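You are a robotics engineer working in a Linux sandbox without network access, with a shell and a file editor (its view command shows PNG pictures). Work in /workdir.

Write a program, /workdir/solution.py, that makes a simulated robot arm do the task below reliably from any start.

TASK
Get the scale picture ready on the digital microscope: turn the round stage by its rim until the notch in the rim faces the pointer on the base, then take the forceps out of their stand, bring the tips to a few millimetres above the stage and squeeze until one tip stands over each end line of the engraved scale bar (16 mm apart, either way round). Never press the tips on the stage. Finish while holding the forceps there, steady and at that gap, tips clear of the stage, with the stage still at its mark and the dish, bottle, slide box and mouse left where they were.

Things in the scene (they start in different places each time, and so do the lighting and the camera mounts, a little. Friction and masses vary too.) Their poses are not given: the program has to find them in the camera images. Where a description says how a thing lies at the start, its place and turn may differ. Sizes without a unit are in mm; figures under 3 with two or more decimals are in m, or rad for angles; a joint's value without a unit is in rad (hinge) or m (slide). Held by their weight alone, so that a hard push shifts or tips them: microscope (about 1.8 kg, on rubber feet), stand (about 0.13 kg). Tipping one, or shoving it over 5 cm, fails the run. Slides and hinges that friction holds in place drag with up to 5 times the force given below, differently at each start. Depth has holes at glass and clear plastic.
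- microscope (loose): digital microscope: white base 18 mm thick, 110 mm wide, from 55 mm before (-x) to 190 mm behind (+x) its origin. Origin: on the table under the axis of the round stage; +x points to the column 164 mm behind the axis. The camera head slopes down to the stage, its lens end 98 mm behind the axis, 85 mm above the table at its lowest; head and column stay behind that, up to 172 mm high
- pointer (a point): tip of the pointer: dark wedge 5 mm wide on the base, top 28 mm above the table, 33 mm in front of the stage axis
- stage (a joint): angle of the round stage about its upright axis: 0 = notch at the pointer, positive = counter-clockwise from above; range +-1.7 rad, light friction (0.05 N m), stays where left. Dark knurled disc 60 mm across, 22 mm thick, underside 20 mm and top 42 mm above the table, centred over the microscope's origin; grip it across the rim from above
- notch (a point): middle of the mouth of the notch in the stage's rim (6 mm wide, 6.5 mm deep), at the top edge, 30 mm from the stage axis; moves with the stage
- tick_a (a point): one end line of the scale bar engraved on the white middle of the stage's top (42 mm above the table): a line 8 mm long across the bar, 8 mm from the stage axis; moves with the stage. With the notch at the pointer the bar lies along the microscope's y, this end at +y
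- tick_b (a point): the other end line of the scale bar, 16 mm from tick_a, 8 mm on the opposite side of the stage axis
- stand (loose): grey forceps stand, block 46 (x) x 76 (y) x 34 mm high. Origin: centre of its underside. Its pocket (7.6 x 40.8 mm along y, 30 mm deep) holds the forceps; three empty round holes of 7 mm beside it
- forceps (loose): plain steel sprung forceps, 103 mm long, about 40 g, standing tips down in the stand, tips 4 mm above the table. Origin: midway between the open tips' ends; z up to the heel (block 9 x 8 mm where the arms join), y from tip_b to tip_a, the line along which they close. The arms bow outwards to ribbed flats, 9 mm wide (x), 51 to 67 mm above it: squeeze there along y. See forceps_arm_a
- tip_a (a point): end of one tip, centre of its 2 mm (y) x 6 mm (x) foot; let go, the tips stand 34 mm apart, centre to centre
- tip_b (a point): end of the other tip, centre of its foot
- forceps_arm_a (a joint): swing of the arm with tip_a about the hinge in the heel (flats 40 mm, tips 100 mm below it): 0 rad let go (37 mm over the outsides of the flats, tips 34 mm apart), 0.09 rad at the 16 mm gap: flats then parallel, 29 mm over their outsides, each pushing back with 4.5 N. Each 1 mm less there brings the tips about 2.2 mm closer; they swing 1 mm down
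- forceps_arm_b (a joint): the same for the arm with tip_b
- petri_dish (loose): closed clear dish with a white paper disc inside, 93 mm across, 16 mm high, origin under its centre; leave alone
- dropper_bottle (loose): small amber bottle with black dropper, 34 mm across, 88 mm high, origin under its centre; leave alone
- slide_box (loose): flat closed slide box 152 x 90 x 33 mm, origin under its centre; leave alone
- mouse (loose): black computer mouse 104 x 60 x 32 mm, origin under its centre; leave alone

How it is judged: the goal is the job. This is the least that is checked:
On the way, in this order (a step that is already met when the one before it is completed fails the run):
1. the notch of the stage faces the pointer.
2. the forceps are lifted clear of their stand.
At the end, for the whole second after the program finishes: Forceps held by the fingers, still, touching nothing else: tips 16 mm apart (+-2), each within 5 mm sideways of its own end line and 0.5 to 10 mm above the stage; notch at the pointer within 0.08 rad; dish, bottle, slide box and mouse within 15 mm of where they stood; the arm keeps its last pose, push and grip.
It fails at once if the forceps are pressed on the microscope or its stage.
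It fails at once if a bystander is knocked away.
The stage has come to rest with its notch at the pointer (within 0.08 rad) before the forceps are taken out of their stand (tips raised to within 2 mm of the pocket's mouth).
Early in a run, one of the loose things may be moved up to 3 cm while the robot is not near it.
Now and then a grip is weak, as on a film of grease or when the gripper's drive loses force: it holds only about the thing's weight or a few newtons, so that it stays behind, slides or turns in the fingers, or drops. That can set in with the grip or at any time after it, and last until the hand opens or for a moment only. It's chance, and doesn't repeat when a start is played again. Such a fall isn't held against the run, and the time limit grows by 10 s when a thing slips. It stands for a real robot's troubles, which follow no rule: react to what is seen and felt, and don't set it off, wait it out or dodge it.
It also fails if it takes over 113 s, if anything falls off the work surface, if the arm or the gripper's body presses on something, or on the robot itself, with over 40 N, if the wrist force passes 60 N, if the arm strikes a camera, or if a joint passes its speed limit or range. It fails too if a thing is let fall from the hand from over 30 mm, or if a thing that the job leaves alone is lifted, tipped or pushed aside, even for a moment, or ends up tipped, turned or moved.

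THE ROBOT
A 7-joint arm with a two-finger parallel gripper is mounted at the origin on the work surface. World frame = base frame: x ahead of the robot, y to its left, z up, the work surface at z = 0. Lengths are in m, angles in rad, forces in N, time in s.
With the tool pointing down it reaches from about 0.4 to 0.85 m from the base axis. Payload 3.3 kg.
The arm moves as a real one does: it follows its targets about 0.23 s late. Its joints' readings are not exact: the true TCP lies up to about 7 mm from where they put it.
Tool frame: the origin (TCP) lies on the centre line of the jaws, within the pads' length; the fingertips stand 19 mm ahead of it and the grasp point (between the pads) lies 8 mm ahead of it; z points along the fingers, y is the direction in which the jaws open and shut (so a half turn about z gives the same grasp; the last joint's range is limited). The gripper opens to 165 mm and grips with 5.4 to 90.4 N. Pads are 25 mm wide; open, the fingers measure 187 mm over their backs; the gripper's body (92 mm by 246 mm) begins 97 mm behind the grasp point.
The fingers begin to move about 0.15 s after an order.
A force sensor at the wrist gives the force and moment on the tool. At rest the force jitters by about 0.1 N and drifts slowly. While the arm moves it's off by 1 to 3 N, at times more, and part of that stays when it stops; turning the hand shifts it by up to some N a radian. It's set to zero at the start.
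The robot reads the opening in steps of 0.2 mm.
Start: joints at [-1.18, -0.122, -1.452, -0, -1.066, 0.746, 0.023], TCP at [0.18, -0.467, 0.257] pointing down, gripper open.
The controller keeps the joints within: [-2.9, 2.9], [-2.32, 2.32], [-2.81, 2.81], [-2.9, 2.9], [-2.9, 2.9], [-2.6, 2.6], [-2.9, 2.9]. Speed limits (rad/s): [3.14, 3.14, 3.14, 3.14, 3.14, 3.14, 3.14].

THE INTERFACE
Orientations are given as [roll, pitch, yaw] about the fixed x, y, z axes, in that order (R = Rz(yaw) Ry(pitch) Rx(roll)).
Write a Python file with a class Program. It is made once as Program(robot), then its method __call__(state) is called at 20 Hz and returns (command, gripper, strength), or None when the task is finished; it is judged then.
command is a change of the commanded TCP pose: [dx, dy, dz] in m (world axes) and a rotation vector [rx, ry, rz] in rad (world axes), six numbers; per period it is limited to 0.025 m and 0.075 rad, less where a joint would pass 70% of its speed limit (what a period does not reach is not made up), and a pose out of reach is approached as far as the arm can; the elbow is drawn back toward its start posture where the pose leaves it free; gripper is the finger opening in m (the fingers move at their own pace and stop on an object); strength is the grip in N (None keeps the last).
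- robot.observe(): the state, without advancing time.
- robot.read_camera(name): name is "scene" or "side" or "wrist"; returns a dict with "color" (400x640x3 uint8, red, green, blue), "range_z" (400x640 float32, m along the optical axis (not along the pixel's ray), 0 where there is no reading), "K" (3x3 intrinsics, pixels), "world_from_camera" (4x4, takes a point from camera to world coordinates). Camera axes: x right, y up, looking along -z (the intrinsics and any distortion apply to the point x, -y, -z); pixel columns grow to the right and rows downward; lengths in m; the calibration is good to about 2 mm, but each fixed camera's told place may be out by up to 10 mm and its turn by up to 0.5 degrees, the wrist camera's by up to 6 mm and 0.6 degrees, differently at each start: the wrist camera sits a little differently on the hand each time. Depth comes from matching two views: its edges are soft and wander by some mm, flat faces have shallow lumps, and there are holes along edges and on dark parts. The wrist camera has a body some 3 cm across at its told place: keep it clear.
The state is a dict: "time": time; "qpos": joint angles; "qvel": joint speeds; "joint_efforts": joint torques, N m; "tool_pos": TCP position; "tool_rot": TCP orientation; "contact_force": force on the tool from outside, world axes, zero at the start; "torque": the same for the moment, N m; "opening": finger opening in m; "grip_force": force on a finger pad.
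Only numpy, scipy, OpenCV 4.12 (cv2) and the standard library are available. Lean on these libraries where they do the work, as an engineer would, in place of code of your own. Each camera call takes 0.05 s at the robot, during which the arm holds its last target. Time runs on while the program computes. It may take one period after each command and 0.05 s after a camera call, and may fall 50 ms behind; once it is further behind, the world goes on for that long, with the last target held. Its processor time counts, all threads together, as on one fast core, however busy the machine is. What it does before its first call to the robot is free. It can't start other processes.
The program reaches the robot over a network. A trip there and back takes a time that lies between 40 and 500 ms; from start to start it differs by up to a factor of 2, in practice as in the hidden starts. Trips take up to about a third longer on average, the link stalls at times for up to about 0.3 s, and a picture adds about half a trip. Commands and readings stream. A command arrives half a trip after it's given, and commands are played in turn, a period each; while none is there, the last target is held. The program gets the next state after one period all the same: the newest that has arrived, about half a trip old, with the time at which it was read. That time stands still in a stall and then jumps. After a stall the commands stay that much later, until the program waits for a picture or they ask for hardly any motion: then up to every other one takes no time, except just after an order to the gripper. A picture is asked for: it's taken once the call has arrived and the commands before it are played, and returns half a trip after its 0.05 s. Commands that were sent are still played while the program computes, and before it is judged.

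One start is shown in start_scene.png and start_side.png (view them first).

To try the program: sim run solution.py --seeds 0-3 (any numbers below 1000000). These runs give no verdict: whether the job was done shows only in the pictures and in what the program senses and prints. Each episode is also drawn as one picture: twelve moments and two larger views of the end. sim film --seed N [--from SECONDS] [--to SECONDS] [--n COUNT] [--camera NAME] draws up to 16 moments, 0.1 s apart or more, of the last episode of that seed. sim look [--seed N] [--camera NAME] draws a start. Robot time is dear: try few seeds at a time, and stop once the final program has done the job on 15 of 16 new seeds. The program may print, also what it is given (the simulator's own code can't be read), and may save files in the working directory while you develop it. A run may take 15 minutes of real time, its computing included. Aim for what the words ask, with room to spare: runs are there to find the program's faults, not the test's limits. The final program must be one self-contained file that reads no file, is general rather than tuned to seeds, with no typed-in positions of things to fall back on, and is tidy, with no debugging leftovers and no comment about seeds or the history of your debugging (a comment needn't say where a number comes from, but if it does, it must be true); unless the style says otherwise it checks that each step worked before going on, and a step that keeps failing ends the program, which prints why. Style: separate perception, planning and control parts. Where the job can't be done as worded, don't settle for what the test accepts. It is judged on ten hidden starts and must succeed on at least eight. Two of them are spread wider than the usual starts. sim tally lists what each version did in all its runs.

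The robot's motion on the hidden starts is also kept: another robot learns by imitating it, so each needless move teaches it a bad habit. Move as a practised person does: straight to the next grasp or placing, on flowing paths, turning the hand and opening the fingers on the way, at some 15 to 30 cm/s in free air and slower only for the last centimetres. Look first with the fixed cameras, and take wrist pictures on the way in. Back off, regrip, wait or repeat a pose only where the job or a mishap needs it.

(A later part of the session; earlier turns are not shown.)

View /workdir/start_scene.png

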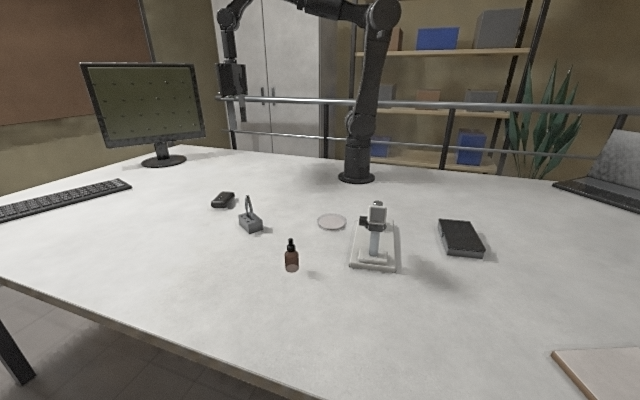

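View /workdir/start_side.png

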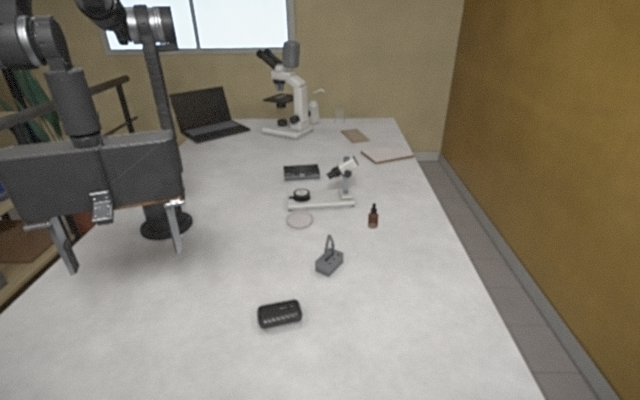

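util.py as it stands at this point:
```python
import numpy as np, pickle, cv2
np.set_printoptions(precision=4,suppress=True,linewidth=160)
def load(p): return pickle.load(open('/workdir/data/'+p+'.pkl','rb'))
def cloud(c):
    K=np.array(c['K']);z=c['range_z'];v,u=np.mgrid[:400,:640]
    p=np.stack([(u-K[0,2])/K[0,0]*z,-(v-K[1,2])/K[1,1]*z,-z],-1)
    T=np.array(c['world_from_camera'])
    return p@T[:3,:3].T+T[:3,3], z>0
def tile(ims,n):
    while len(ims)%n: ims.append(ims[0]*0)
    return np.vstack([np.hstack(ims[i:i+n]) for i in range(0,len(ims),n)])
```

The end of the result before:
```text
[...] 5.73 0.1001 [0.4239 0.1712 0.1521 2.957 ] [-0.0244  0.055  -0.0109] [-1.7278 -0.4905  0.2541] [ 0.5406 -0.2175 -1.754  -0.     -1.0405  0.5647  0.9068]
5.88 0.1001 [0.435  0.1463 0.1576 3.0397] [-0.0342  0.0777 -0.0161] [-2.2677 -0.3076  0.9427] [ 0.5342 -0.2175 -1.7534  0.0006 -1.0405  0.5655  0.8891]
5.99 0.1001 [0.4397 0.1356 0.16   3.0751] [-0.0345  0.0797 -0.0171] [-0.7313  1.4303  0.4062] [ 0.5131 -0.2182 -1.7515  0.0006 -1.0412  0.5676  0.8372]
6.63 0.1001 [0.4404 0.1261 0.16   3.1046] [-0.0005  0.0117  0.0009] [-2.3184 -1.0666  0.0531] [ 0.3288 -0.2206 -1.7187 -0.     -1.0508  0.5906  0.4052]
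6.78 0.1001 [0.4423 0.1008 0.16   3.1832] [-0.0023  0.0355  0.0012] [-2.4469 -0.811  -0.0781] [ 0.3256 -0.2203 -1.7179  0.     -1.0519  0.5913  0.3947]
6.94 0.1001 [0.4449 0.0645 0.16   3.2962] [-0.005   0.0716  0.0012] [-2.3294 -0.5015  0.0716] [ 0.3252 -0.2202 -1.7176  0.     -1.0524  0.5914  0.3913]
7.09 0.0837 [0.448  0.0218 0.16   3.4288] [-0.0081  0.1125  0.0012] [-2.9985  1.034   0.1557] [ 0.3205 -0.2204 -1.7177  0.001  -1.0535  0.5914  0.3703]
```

```bash
cd /workdir; cat > solution.py <<'E'
"""Turn the microscope's stage to its mark, then hold the forceps over the scale bar.

Parts: perception (pictures to poses), planning (poses to paths), control (paths to
commands) and the task, which sequences and checks the steps. Units: m, rad, N, s.
"""
from dataclasses import dataclass

import cv2
import numpy as np
from scipy import ndimage
from scipy.optimize import least_squares
from scipy.spatial.transform import Rotation

cv2.setNumThreads(1)

# Microscope, in its own frame; boxes are (x min, x max, half width).
BASE_BOX = (-0.055, 0.190, 0.055)
BASE_TOP = 0.018
HEAD_BOX = (0.098, 0.205, 0.030)
HEAD_TOP = 0.172
COLUMN_X = 0.164
STAGE_RADIUS = 0.030
STAGE_TOP = 0.042
TICK_OFFSET = 0.008

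# Stand and forceps; heights are above the table with the forceps in the stand.
STAND_BOX = (-0.023, 0.023, 0.038)
STAND_TOP = 0.034
POCKET_FLOOR = 0.004
HEEL_TOP = 0.107
BOTTLE_TOP = 0.088

# Hand, in the tool frame.
FINGERTIP_Z = 0.019
FINGER_HALF_WIDTH = 0.0113

PERIOD = 0.05
UP = np.array([0.0, 0.0, 1.0])


class StepFailed(Exception):
    """A step cannot be completed; the message says why."""


def wrap(angle, period=2 * np.pi):
    return (angle + period / 2) % period - period / 2


def rot2(yaw):
    return np.array([[np.cos(yaw), -np.sin(yaw)], [np.sin(yaw), np.cos(yaw)]])


def rigid(rotation, translation):
    matrix = np.eye(4)
    matrix[:3, :3], matrix[:3, 3] = rotation.as_matrix(), translation
    return matrix


def transform(matrix, points):
    return points @ matrix[:3, :3].T + matrix[:3, 3]


def tool_frame(state):
    return rigid(Rotation.from_euler("xyz", state["tool_rot"]), state["tool_pos"])


def box_distance(xy, box):
    """Signed distance to a box's outline, negative inside."""
    x_min, x_max, half_width = box
    return np.maximum.reduce([x_min - xy[..., 0], xy[..., 0] - x_max, abs(xy[..., 1]) - half_width])


@dataclass
class Place:
    """Where a thing stands; table_z is the table's height there by the arm's readings."""
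    xy: np.ndarray
    yaw: float
    table_z: float = 0.0

    def local(self, points):
        return (points[..., :2] - self.xy) @ rot2(self.yaw)

    def point(self, height, offset=(0.0, 0.0)):
        return np.r_[self.xy + rot2(self.yaw) @ offset, self.table_z + height]


# ------------------------------------------------------------------------- perception

class View:
    """A picture with the pose of its camera."""

    def __init__(self, picture, pose=None):
        self.gray = cv2.cvtColor(picture["color"], cv2.COLOR_RGB2GRAY).astype(np.float32)
        self.depth = picture["range_z"]
        self.K = np.asarray(picture["K"])
        self.pose = np.array(picture["world_from_camera"] if pose is None else pose)
        self.table_z = 0.0
        rows, cols = np.indices(self.depth.shape)
        self.rays = np.dstack([(cols - self.K[0, 2]) / self.K[0, 0],
                               (self.K[1, 2] - rows) / self.K[1, 1], -np.ones(rows.shape)])
        self.valid = self.depth > 0
        self.points = transform(self.pose, self.rays * self.depth[..., None])

    def level(self, pivot):
        """Tilt the view about pivot and lower it by table_z, so that the table lies at z = 0."""
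        sample = in_workspace(self.points[::4, ::4][self.valid[::4, ::4]]) - pivot
        design = np.c_[sample[:, :2], np.ones(len(sample))]
        plane = np.array([0.0, 0.0, -pivot[2]])
        for tolerance in (0.03, 0.01, 0.005, 0.003):
            residual = sample[:, 2] - design @ plane
            flat = abs(residual - np.median(residual[abs(residual) < 0.03])) < tolerance
            plane = np.linalg.lstsq(design[flat], sample[flat, 2], rcond=None)[0]
        tilt = Rotation.from_rotvec([-plane[1], plane[0], 0.0])
        self.table_z = pivot[2] + plane[2]
        change = rigid(tilt, pivot - tilt.apply(pivot) - self.table_z * UP)
        self.pose, self.points = change @ self.pose, transform(change, self.points)
        return self

    def surface_points(self, step=0.02):
        """The points that do not lie on a jump in depth."""
        jump = cv2.morphologyEx(self.depth, cv2.MORPH_GRADIENT, np.ones((3, 3)))
        return self.points[self.valid & (jump < step)]

    def project(self, points):
        """Columns, rows and depths of points."""
        x, y, z = np.moveaxis(transform(np.linalg.inv(self.pose), points), -1, 0)
        return self.K[0, 2] - self.K[0, 0] * x / z, self.K[1, 2] + self.K[1, 1] * y / z, -z

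    def sample(self, image, xy, height):
        """An image's values at places on a level plane."""
        cols, rows, _ = self.project(np.insert(xy, 2, height, axis=-1))
        return ndimage.map_coordinates(image, [rows, cols], order=1)

    def heights(self):
        return np.where(self.valid, self.points[..., 2], np.nan)

    def outline(self, height):
        """Places where a level face at this height ends and something lower shows."""
        heights = self.heights()
        face = abs(heights - height) < 0.004
        lower = ndimage.binary_dilation(heights < height - 0.004)
        rays = self.rays[face & lower] @ self.pose[:3, :3].T
        return self.pose[:2, 3] + rays[:, :2] * (height - self.pose[2, 3]) / rays[:, 2:]


def in_workspace(points):
    reach = np.hypot(points[:, 0], points[:, 1])
    return points[(points[:, 0] > 0.1) & (reach > 0.22) & (reach < 1.0) & (points[:, 2] > -0.04)]


def within(points, xy, radius):
    return points[np.hypot(*(points[:, :2] - xy).T) < radius]


def between(points, low, high):
    return points[(points[:, 2] > low) & (points[:, 2] < high)]


def clusters(points, cell, least):
    """Groups of at least `least` points that hang together seen from above."""
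    if len(points) == 0:
        return []
    cells = tuple(((points[:, :2] - points[:, :2].min(0)) / cell).astype(int).T)
    grid = np.zeros(np.max(cells, axis=1) + 1, bool)
    grid[cells] = True
    labels = ndimage.label(grid, np.ones((3, 3)))[0][cells]
    return [points[labels == k] for k in np.flatnonzero(np.bincount(labels) >= least)]


def count_inside(place, points, box):
    return np.count_nonzero(box_distance(place.local(points), box) < 0.001)


def ring(radii, angles):
    """Plane offsets, indexed by angle and radius."""
    return np.c_[np.cos(angles), np.sin(angles)][:, None] * np.asarray(radii)[:, None]


def find_microscope(points):
    """Rough place of the microscope: a tall column with the base and the stage before it."""
    best, best_score = None, 100
    for head in clusters(between(points, 0.12, HEAD_TOP + 0.01), 0.015, 30):
        column = np.median(head[:, :2], axis=0)
        near = within(points, column, 0.24)
        base, stage = between(near, 0.012, 0.026), between(near, 0.037, 0.048)
        table = between(near, -0.01, 0.006)[::3]
        for yaw in np.radians(np.arange(-180, 180, 3)):
            place = Place(column - COLUMN_X * rot2(yaw)[:, 0], yaw)
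            disc = within(stage, place.xy, 0.05)
            if len(disc) < 10:
                continue
            score = count_inside(place, base, BASE_BOX) - 3 * count_inside(place, table, BASE_BOX)
            if score > best_score:
                best, best_score = Place(np.median(disc[:, :2], axis=0), yaw), score
    return best


def find_stand(points, microscope):
    """Rough place of the stand: a block under something slim and tall."""
    points = points[box_distance(microscope.local(points), BASE_BOX) > 0.02]
    best, best_score = None, 30
    for top in clusters(between(points, 0.055, HEEL_TOP + 0.01), 0.015, 3):
        centre = np.median(top[:, :2], axis=0)
        near = within(points, centre, 0.07)
        block, table = between(near, 0.02, 0.042), between(near, -0.01, 0.008)
        too_tall = len(between(within(near, centre, 0.05), 0.125, 0.2))
        for yaw in np.radians(np.arange(-90, 90, 6)):
            for shift in np.linspace(-0.012, 0.012, 5):
                place = Place(centre + shift * rot2(yaw)[:, 0], yaw)
                score = (count_inside(place, block, STAND_BOX)
                         - count_inside(place, table, STAND_BOX) - too_tall)
                if score > best_score:
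                    best, best_score = place, score
    return best


class WristCamera:
    """The wrist camera, its mount calibrated against the faces of the hand that it sees."""

    def __init__(self, picture, state):
        """Needs a picture taken at rest with the fingers wide open."""
        self.told_mount = np.linalg.inv(tool_frame(state)) @ picture["world_from_camera"]
        points = View(picture, self.told_mount).surface_points()
        points = points[points[:, 2] < 0.03]
        correction = np.eye(4)
        for tolerance in (0.009, 0.004, 0.002, 0.001, 0.001):
            step = self._align(transform(correction, points), state["opening"] / 2, tolerance)
            correction = step @ correction
        self.mount = correction @ self.told_mount

    @staticmethod
    def _align(points, half_opening, tolerance):
        """One point-to-plane step; the planes are averages of measurements on wrist pictures."""
        x, y, z = points.T
        faces = [  # selection, a point of the plane, its normal: the body's side and the bracket
            ((abs(y) > 0.025) & (abs(y) < 0.08) & (z < -0.12), (-0.0263, 0, -0.13), (1, 0, -0.0225)),
            ((abs(y) < 0.006) & (abs(x + 0.047) < 0.008), (-0.047, 0, -0.1161), (0.4458, 0, 1))]
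        for side in (1, -1):  # each finger's pad and flank
            outward = side * y - half_opening
            faces += [((abs(x) < 0.007) & (abs(z + 0.015) < 0.025), (0, side * half_opening, 0), (0, 1, 0)),
                      ((abs(outward - 0.007) < 0.003) & (abs(z + 0.03) < 0.04),
                       (-FINGER_HALF_WIDTH, 0, 0), (1, 0, 0))]
        rows, errors = [0.003 * np.eye(6)], [np.zeros(6)]
        for selection, origin, normal in faces:
            error = (points[selection] - origin) @ normal
            face, error = points[selection][abs(error) < tolerance], error[abs(error) < tolerance]
            weight = 1 / np.sqrt(len(face) + 200)
            rows.append(weight * np.c_[np.cross(face, normal), np.tile(normal, (len(face), 1))])
            errors.append(weight * error)
        step = -np.linalg.lstsq(np.vstack(rows), np.concatenate(errors), rcond=None)[0]
        return rigid(Rotation.from_rotvec(step[:3]), step[3:])

    def view(self, picture):
        tool = picture["world_from_camera"] @ np.linalg.inv(self.told_mount)
        return View(picture, tool @ self.mount).level(tool[:3, 3])


def fit_white_disc(view, centre):
    """Centre of the stage's white middle, from its edge against the dark rim."""
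    angles, radii = np.radians(np.arange(0, 360, 5)), np.arange(0.017, 0.029, 0.0002)
    for _ in range(2):
        spokes = centre + ring(radii, angles)
        slope = ndimage.gaussian_filter1d(view.sample(view.gray, spokes, STAGE_TOP), 3, order=1)
        edge = spokes[np.arange(len(angles)), slope.argmin(axis=1)]
        fit = least_squares(lambda p: np.hypot(*(edge - p[:2]).T) - p[2], np.r_[centre, radii.mean()],
                            loss="cauchy", f_scale=0.0004)
        centre = fit.x[:2]
    return centre if np.mean(abs(fit.fun) < 0.0008) > 0.75 else None


def bar_direction(view, centre):
    """Direction of the scale bar, up to a half turn, by matching a drawing of it."""
    grid = np.mgrid[-0.012:0.012:49j, -0.012:0.012:49j].transpose(1, 2, 0)
    patch = view.sample(view.gray, centre + grid, STAGE_TOP)
    ink = (ndimage.grey_closing(patch, 11) - patch).ravel()

    def match(direction):
        along, across = abs(grid.reshape(-1, 2) @ rot2(direction)).T
        to_bar = np.hypot(np.maximum(along - TICK_OFFSET, 0), across)
        to_tick = np.hypot(along - TICK_OFFSET, np.maximum(across - 0.004, 0))
        return np.corrcoef(np.exp(-(np.minimum(to_bar, to_tick) / 0.001) ** 2), ink)[0, 1]

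    best = max(np.radians(np.arange(0, 180, 5)), key=match)
    best = max(best + np.radians(np.arange(-4, 4, 0.2)), key=match)
    return best if match(best) > 0.5 else None


def measure_microscope(view, guess):
    """Place of the microscope and angle of its stage in a wrist view; None if not plainly seen."""
    top = between(within(view.points[view.valid], guess.xy, 0.08), STAGE_TOP - 0.002, STAGE_TOP + 0.003)
    discs = clusters(top, 0.002, 600)
    centre = fit_white_disc(view, max(discs, key=len)[:, :2].mean(axis=0)) if discs else None
    bar = None if centre is None else bar_direction(view, centre)
    if bar is None:
        return None

    edge, fitted = view.outline(BASE_TOP), np.array([guess.yaw, 0.0, 0.0, 0.0])

    def misfit(p, points):
        return box_distance(Place(centre + p[1:3], p[0]).local(points), BASE_BOX) + p[3]

    for tolerance in (0.015, 0.003):
        near = edge[abs(misfit(fitted, edge)) < tolerance]
        if len(near) < 100:
            return None
        fitted = least_squares(lambda p: np.r_[misfit(p, near), p[1:]], fitted,
                               loss="soft_l1", f_scale=0.001).x

    # The bar leaves two places for the notch: it is where the rim is lower.
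    angle = wrap(bar - np.pi / 2 - fitted[0], np.pi)
    if abs(angle) > 1.35:
        def rim_height(candidate):
            spots = ring([0.025, 0.026, 0.027, 0.028], fitted[0] + np.pi + candidate + np.linspace(-0.06, 0.06, 5))
            heights = view.sample(view.heights(), centre + spots, STAGE_TOP)
            return np.minimum(np.nan_to_num(heights, nan=STAGE_TOP - 0.001), STAGE_TOP).mean()
        angle = min(angle, wrap(angle + np.pi), key=rim_height)
    return Place(centre, fitted[0], view.table_z), angle


def measure_forceps(view, guess):
    """Place of the forceps standing in their stand in a wrist view; None if not plainly seen."""
    near = within(view.points[view.valid], guess.xy, 0.06)
    arches = [c for c in clusters(between(near, 0.075, HEEL_TOP + 0.01), 0.003, 100)
              if len(between(c, HEEL_TOP - 0.004, HEEL_TOP + 0.004)) > 20]
    if not arches:
        return None
    heel = between(max(arches, key=len), HEEL_TOP - 0.004, HEEL_TOP + 0.004)[:, :2].mean(axis=0)
    edge = within(view.outline(STAND_TOP), heel, 0.055)
    if len(edge) < 80:
        return None

    def misfit(p):
        return box_distance(Place(p[:2], p[2]).local(edge), STAND_BOX)

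    start = min((np.r_[heel, guess.yaw + turn] for turn in np.radians(np.arange(-90, 90, 5))),
                key=lambda p: np.minimum(abs(misfit(p)), 0.008).sum())
    fit = least_squares(misfit, start, loss="cauchy", f_scale=0.001, x_scale=[1, 1, 30])
    if np.count_nonzero(abs(fit.fun) < 0.0015) < 80:
        return None
    stand = Place(fit.x[:2], fit.x[2], view.table_z)
    play = np.clip(stand.local(heel)[1], -0.0024, 0.0024)
    stand.heel = stand.local(heel)
    return stand
E
cat > t.py <<'E'
from util import *
import solution as S,time
for i in range(4):
    d=load(f'start{i}');pics,log=load(f'w{i}');t=time.process_time()
    vs=[S.View(d[n]) for n in('scene','side')];P=np.vstack([S.in_workspace(v.level(v.pose[:3,3].copy()).points[v.valid]) for v in vs])
    m=S.find_microscope(P);s=S.find_stand(P,m);print(m,s,time.process_time()-t)
    for c,st in((d['wrist'],d['st']),(pics[2],pics[2]['st']),(pics[0],pics[0]['st'])):
        t=time.process_time();W=S.WristCamera(c,st);print('  cal',(W.mount-W.told_mount)[:3,3]*1e3,S.Rotation.from_matrix((W.mount@np.linalg.inv(W.told_mount))[:3,:3]).as_rotvec(),time.process_time()-t)
    for k in(1,2,3):
        t=time.process_time();print('  ',S.measure_microscope(W.view(pics[k]),m),time.process_time()-t)
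    for k in(3,4,5,6):
        r=S.measure_forceps(W.view(pics[k]),s);print('  ',r,r and r.heel)
E
OMP_NUM_THREADS=1 python3 t.py | sed 's/np.float64//g'
```

```text
Place(xy=array([0.4867, 0.1914]), yaw=(-0.3665191429188092), table_z=0.0) Place(xy=array([ 0.5244, -0.0676]), yaw=(0.7330382858376184), table_z=0.0) 0.105233311
  cal [-2.1683  3.5701  1.6208] [0.0091 0.001  0.0039] 0.044002761
  cal [-2.1785  5.2568  1.7054] [0.016  0.0005 0.0045] 0.030952745000000004
  cal [-2.1725  3.7543  1.6022] [0.0091 0.001  0.0035] 0.031953287
   (Place(xy=array([0.4837, 0.1855]), yaw=(-0.38656192237207654), table_z=(0.004068726668116335)), (0.47033772646780436)) 0.035029948999999894
   (Place(xy=array([0.4836, 0.1855]), yaw=(-0.3861891664701292), table_z=(0.004109963508789671)), (0.46996497056585707)) 0.031946356999999925
   (Place(xy=array([0.4838, 0.185 ]), yaw=(-0.38449203137122157), table_z=(0.004133683610009986)), (0.4717584939709383)) 0.03296625900000005
   Place(xy=array([ 0.5277, -0.0583]), yaw=(0.7420980667637002), table_z=(0.004133683610009986)) [ 0.0003 -0.    ]
   Place(xy=array([ 0.5282, -0.0626]), yaw=(0.7271141313203826), table_z=(0.0041556329058425046)) [ 0.0009 -0.    ]
   Place(xy=array([ 0.5294, -0.064 ]), yaw=(0.7472318616182677), table_z=(0.004187992555394898)) [0.0007 0.0012]
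   Place(xy=array([ 0.5292, -0.0639]), yaw=(0.7485360149453558), table_z=(0.004489520805447428)) [0.0012 0.0004]
Place(xy=array([ 0.4929, -0.1916]), yaw=(-0.10471975511965978), table_z=0.0) Place(xy=array([0.5336, 0.3377]), yaw=(-0.4188790204786391), table_z=0.0) 0.11048465699999999
  cal [-1.045  -3.1203  0.8304] [ 0.0033 -0.0003  0.0044] 0.03248633700000003
  cal [-1.1823 -3.112   0.9106] [ 0.001  -0.0002  0.0038] 0.030560205000000007
  cal [-1.0483 -2.9342  0.7965] [ 0.0034 -0.0004  0.0041] 0.031189456000000004
   (Place(xy=array([ 0.4879, -0.1841]), yaw=(-0.09130633652386005), table_z=(0.0043921791489522355)), (1.0337841326007986)) 0.030806855999999994
   (Place(xy=array([ 0.511 , -0.1941]), yaw=(-0.09293550187148414), table_z=(0.004399976343491707)), (1.0493759319643772)) 0.03190240700000002
   (Place(xy=array([ 0.511 , -0.1945]), yaw=(-0.08992432108472843), table_z=(0.004680758315850825)), (1.0393834341696442)) 0.03166447700000008
   None None
   Place(xy=array([0.5245, 0.3403]), yaw=(-0.32750851222018196), table_z=(0.004889117997509157)) [0.0011 0.0009]
   Place(xy=array([0.525 , 0.3425]), yaw=(-0.32949894157424814), table_z=(0.004939049866577339)) [ 0.0014 -0.0012]
   Place(xy=array([0.5242, 0.3391]), yaw=(-0.3442628768374485), table_z=(0.0049135401795722955)) [0.0017 0.001 ]
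Place(xy=array([0.5017, 0.2663]), yaw=(-0.15707963267948966), table_z=0.0) Place(xy=array([ 0.541, -0.195]), yaw=(-0.4188790204786391), table_z=0.0) 0.07839327000000007
  cal [-3.559   2.2561 -1.0467] [ 0.0016  0.0026 -0.0036] 0.03435782899999995
  cal [-3.5867  5.3017 -0.7083] [ 0.0174  0.003  -0.0044] 0.03420081900000005
  cal [-3.569   2.4288 -1.0798] [ 0.0016  0.0025 -0.0039] 0.03309004900000012
   (Place(xy=array([0.5113, 0.2736]), yaw=(-0.16559137643383234), table_z=(0.003668535069109441)), (0.9474988813272924)) 0.030308404999999983
   (Place(xy=array([0.5111, 0.2732]), yaw=(-0.16804879574621628), table_z=(0.0036801027793634533)), (0.9569376176476534)) 0.03153557600000001
   (Place(xy=array([0.5114, 0.2726]), yaw=(-0.16783694271904046), table_z=(0.003710925841246826)), (0.9497444476125003)) 0.03169159599999993
   None None
   Place(xy=array([ 0.5451, -0.1936]), yaw=(-0.43802445625151326), table_z=(0.003568573354557125)) [0.0012 0.0009]
   Place(xy=array([ 0.5449, -0.1941]), yaw=(-0.44193048978383576), table_z=(0.0036204542011737395)) [0.0011 0.0011]
   Place(xy=array([ 0.5456, -0.1949]), yaw=(-0.44213429230811235), table_z=(0.003830016958622423)) [0.0012 0.001 ]
Place(xy=array([ 0.52  , -0.2762]), yaw=(0.15707963267948966), table_z=0.0) Place(xy=array([0.4956, 0.1329]), yaw=(-0.3141592653589793), table_z=0.0) 0.07472297600000011
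  cal [1.5515 2.2927 2.7481] [0.0094 0.0007 0.0013] 0.03322763800000006
  cal [1.4683 2.7912 2.7044] [ 0.0111 -0.0004  0.0028] 0.03547487100000013
  cal [1.5462 2.4728 2.7155] [0.0094 0.0006 0.001 ] 0.03493142100000002
   (Place(xy=array([ 0.5379, -0.2893]), yaw=(0.24706661727435833), table_z=(0.005296997218667748)), (0.890888055025945)) 0.033157137999999975
   (Place(xy=array([ 0.5379, -0.2894]), yaw=(0.2471309607531223), table_z=(0.0052805525875470605)), (0.887333053043192)) 0.03309759899999998
   (Place(xy=array([ 0.5381, -0.2896]), yaw=(0.24563137908166718), table_z=(0.005648849133102485)), (0.8993046102266131)) 0.03220131699999995
   None None
   Place(xy=array([0.4874, 0.1264]), yaw=(-0.2487976893892748), table_z=(0.004958871159365802)) [0.0011 0.0012]
   Place(xy=array([0.4876, 0.1261]), yaw=(-0.2535752560965076), table_z=(0.0049816761856921465)) [0.0006 0.0013]
   Place(xy=array([0.4885, 0.1252]), yaw=(-0.24521036265561505), table_z=(0.0051011787010109555)) [0.001 0.001]
```

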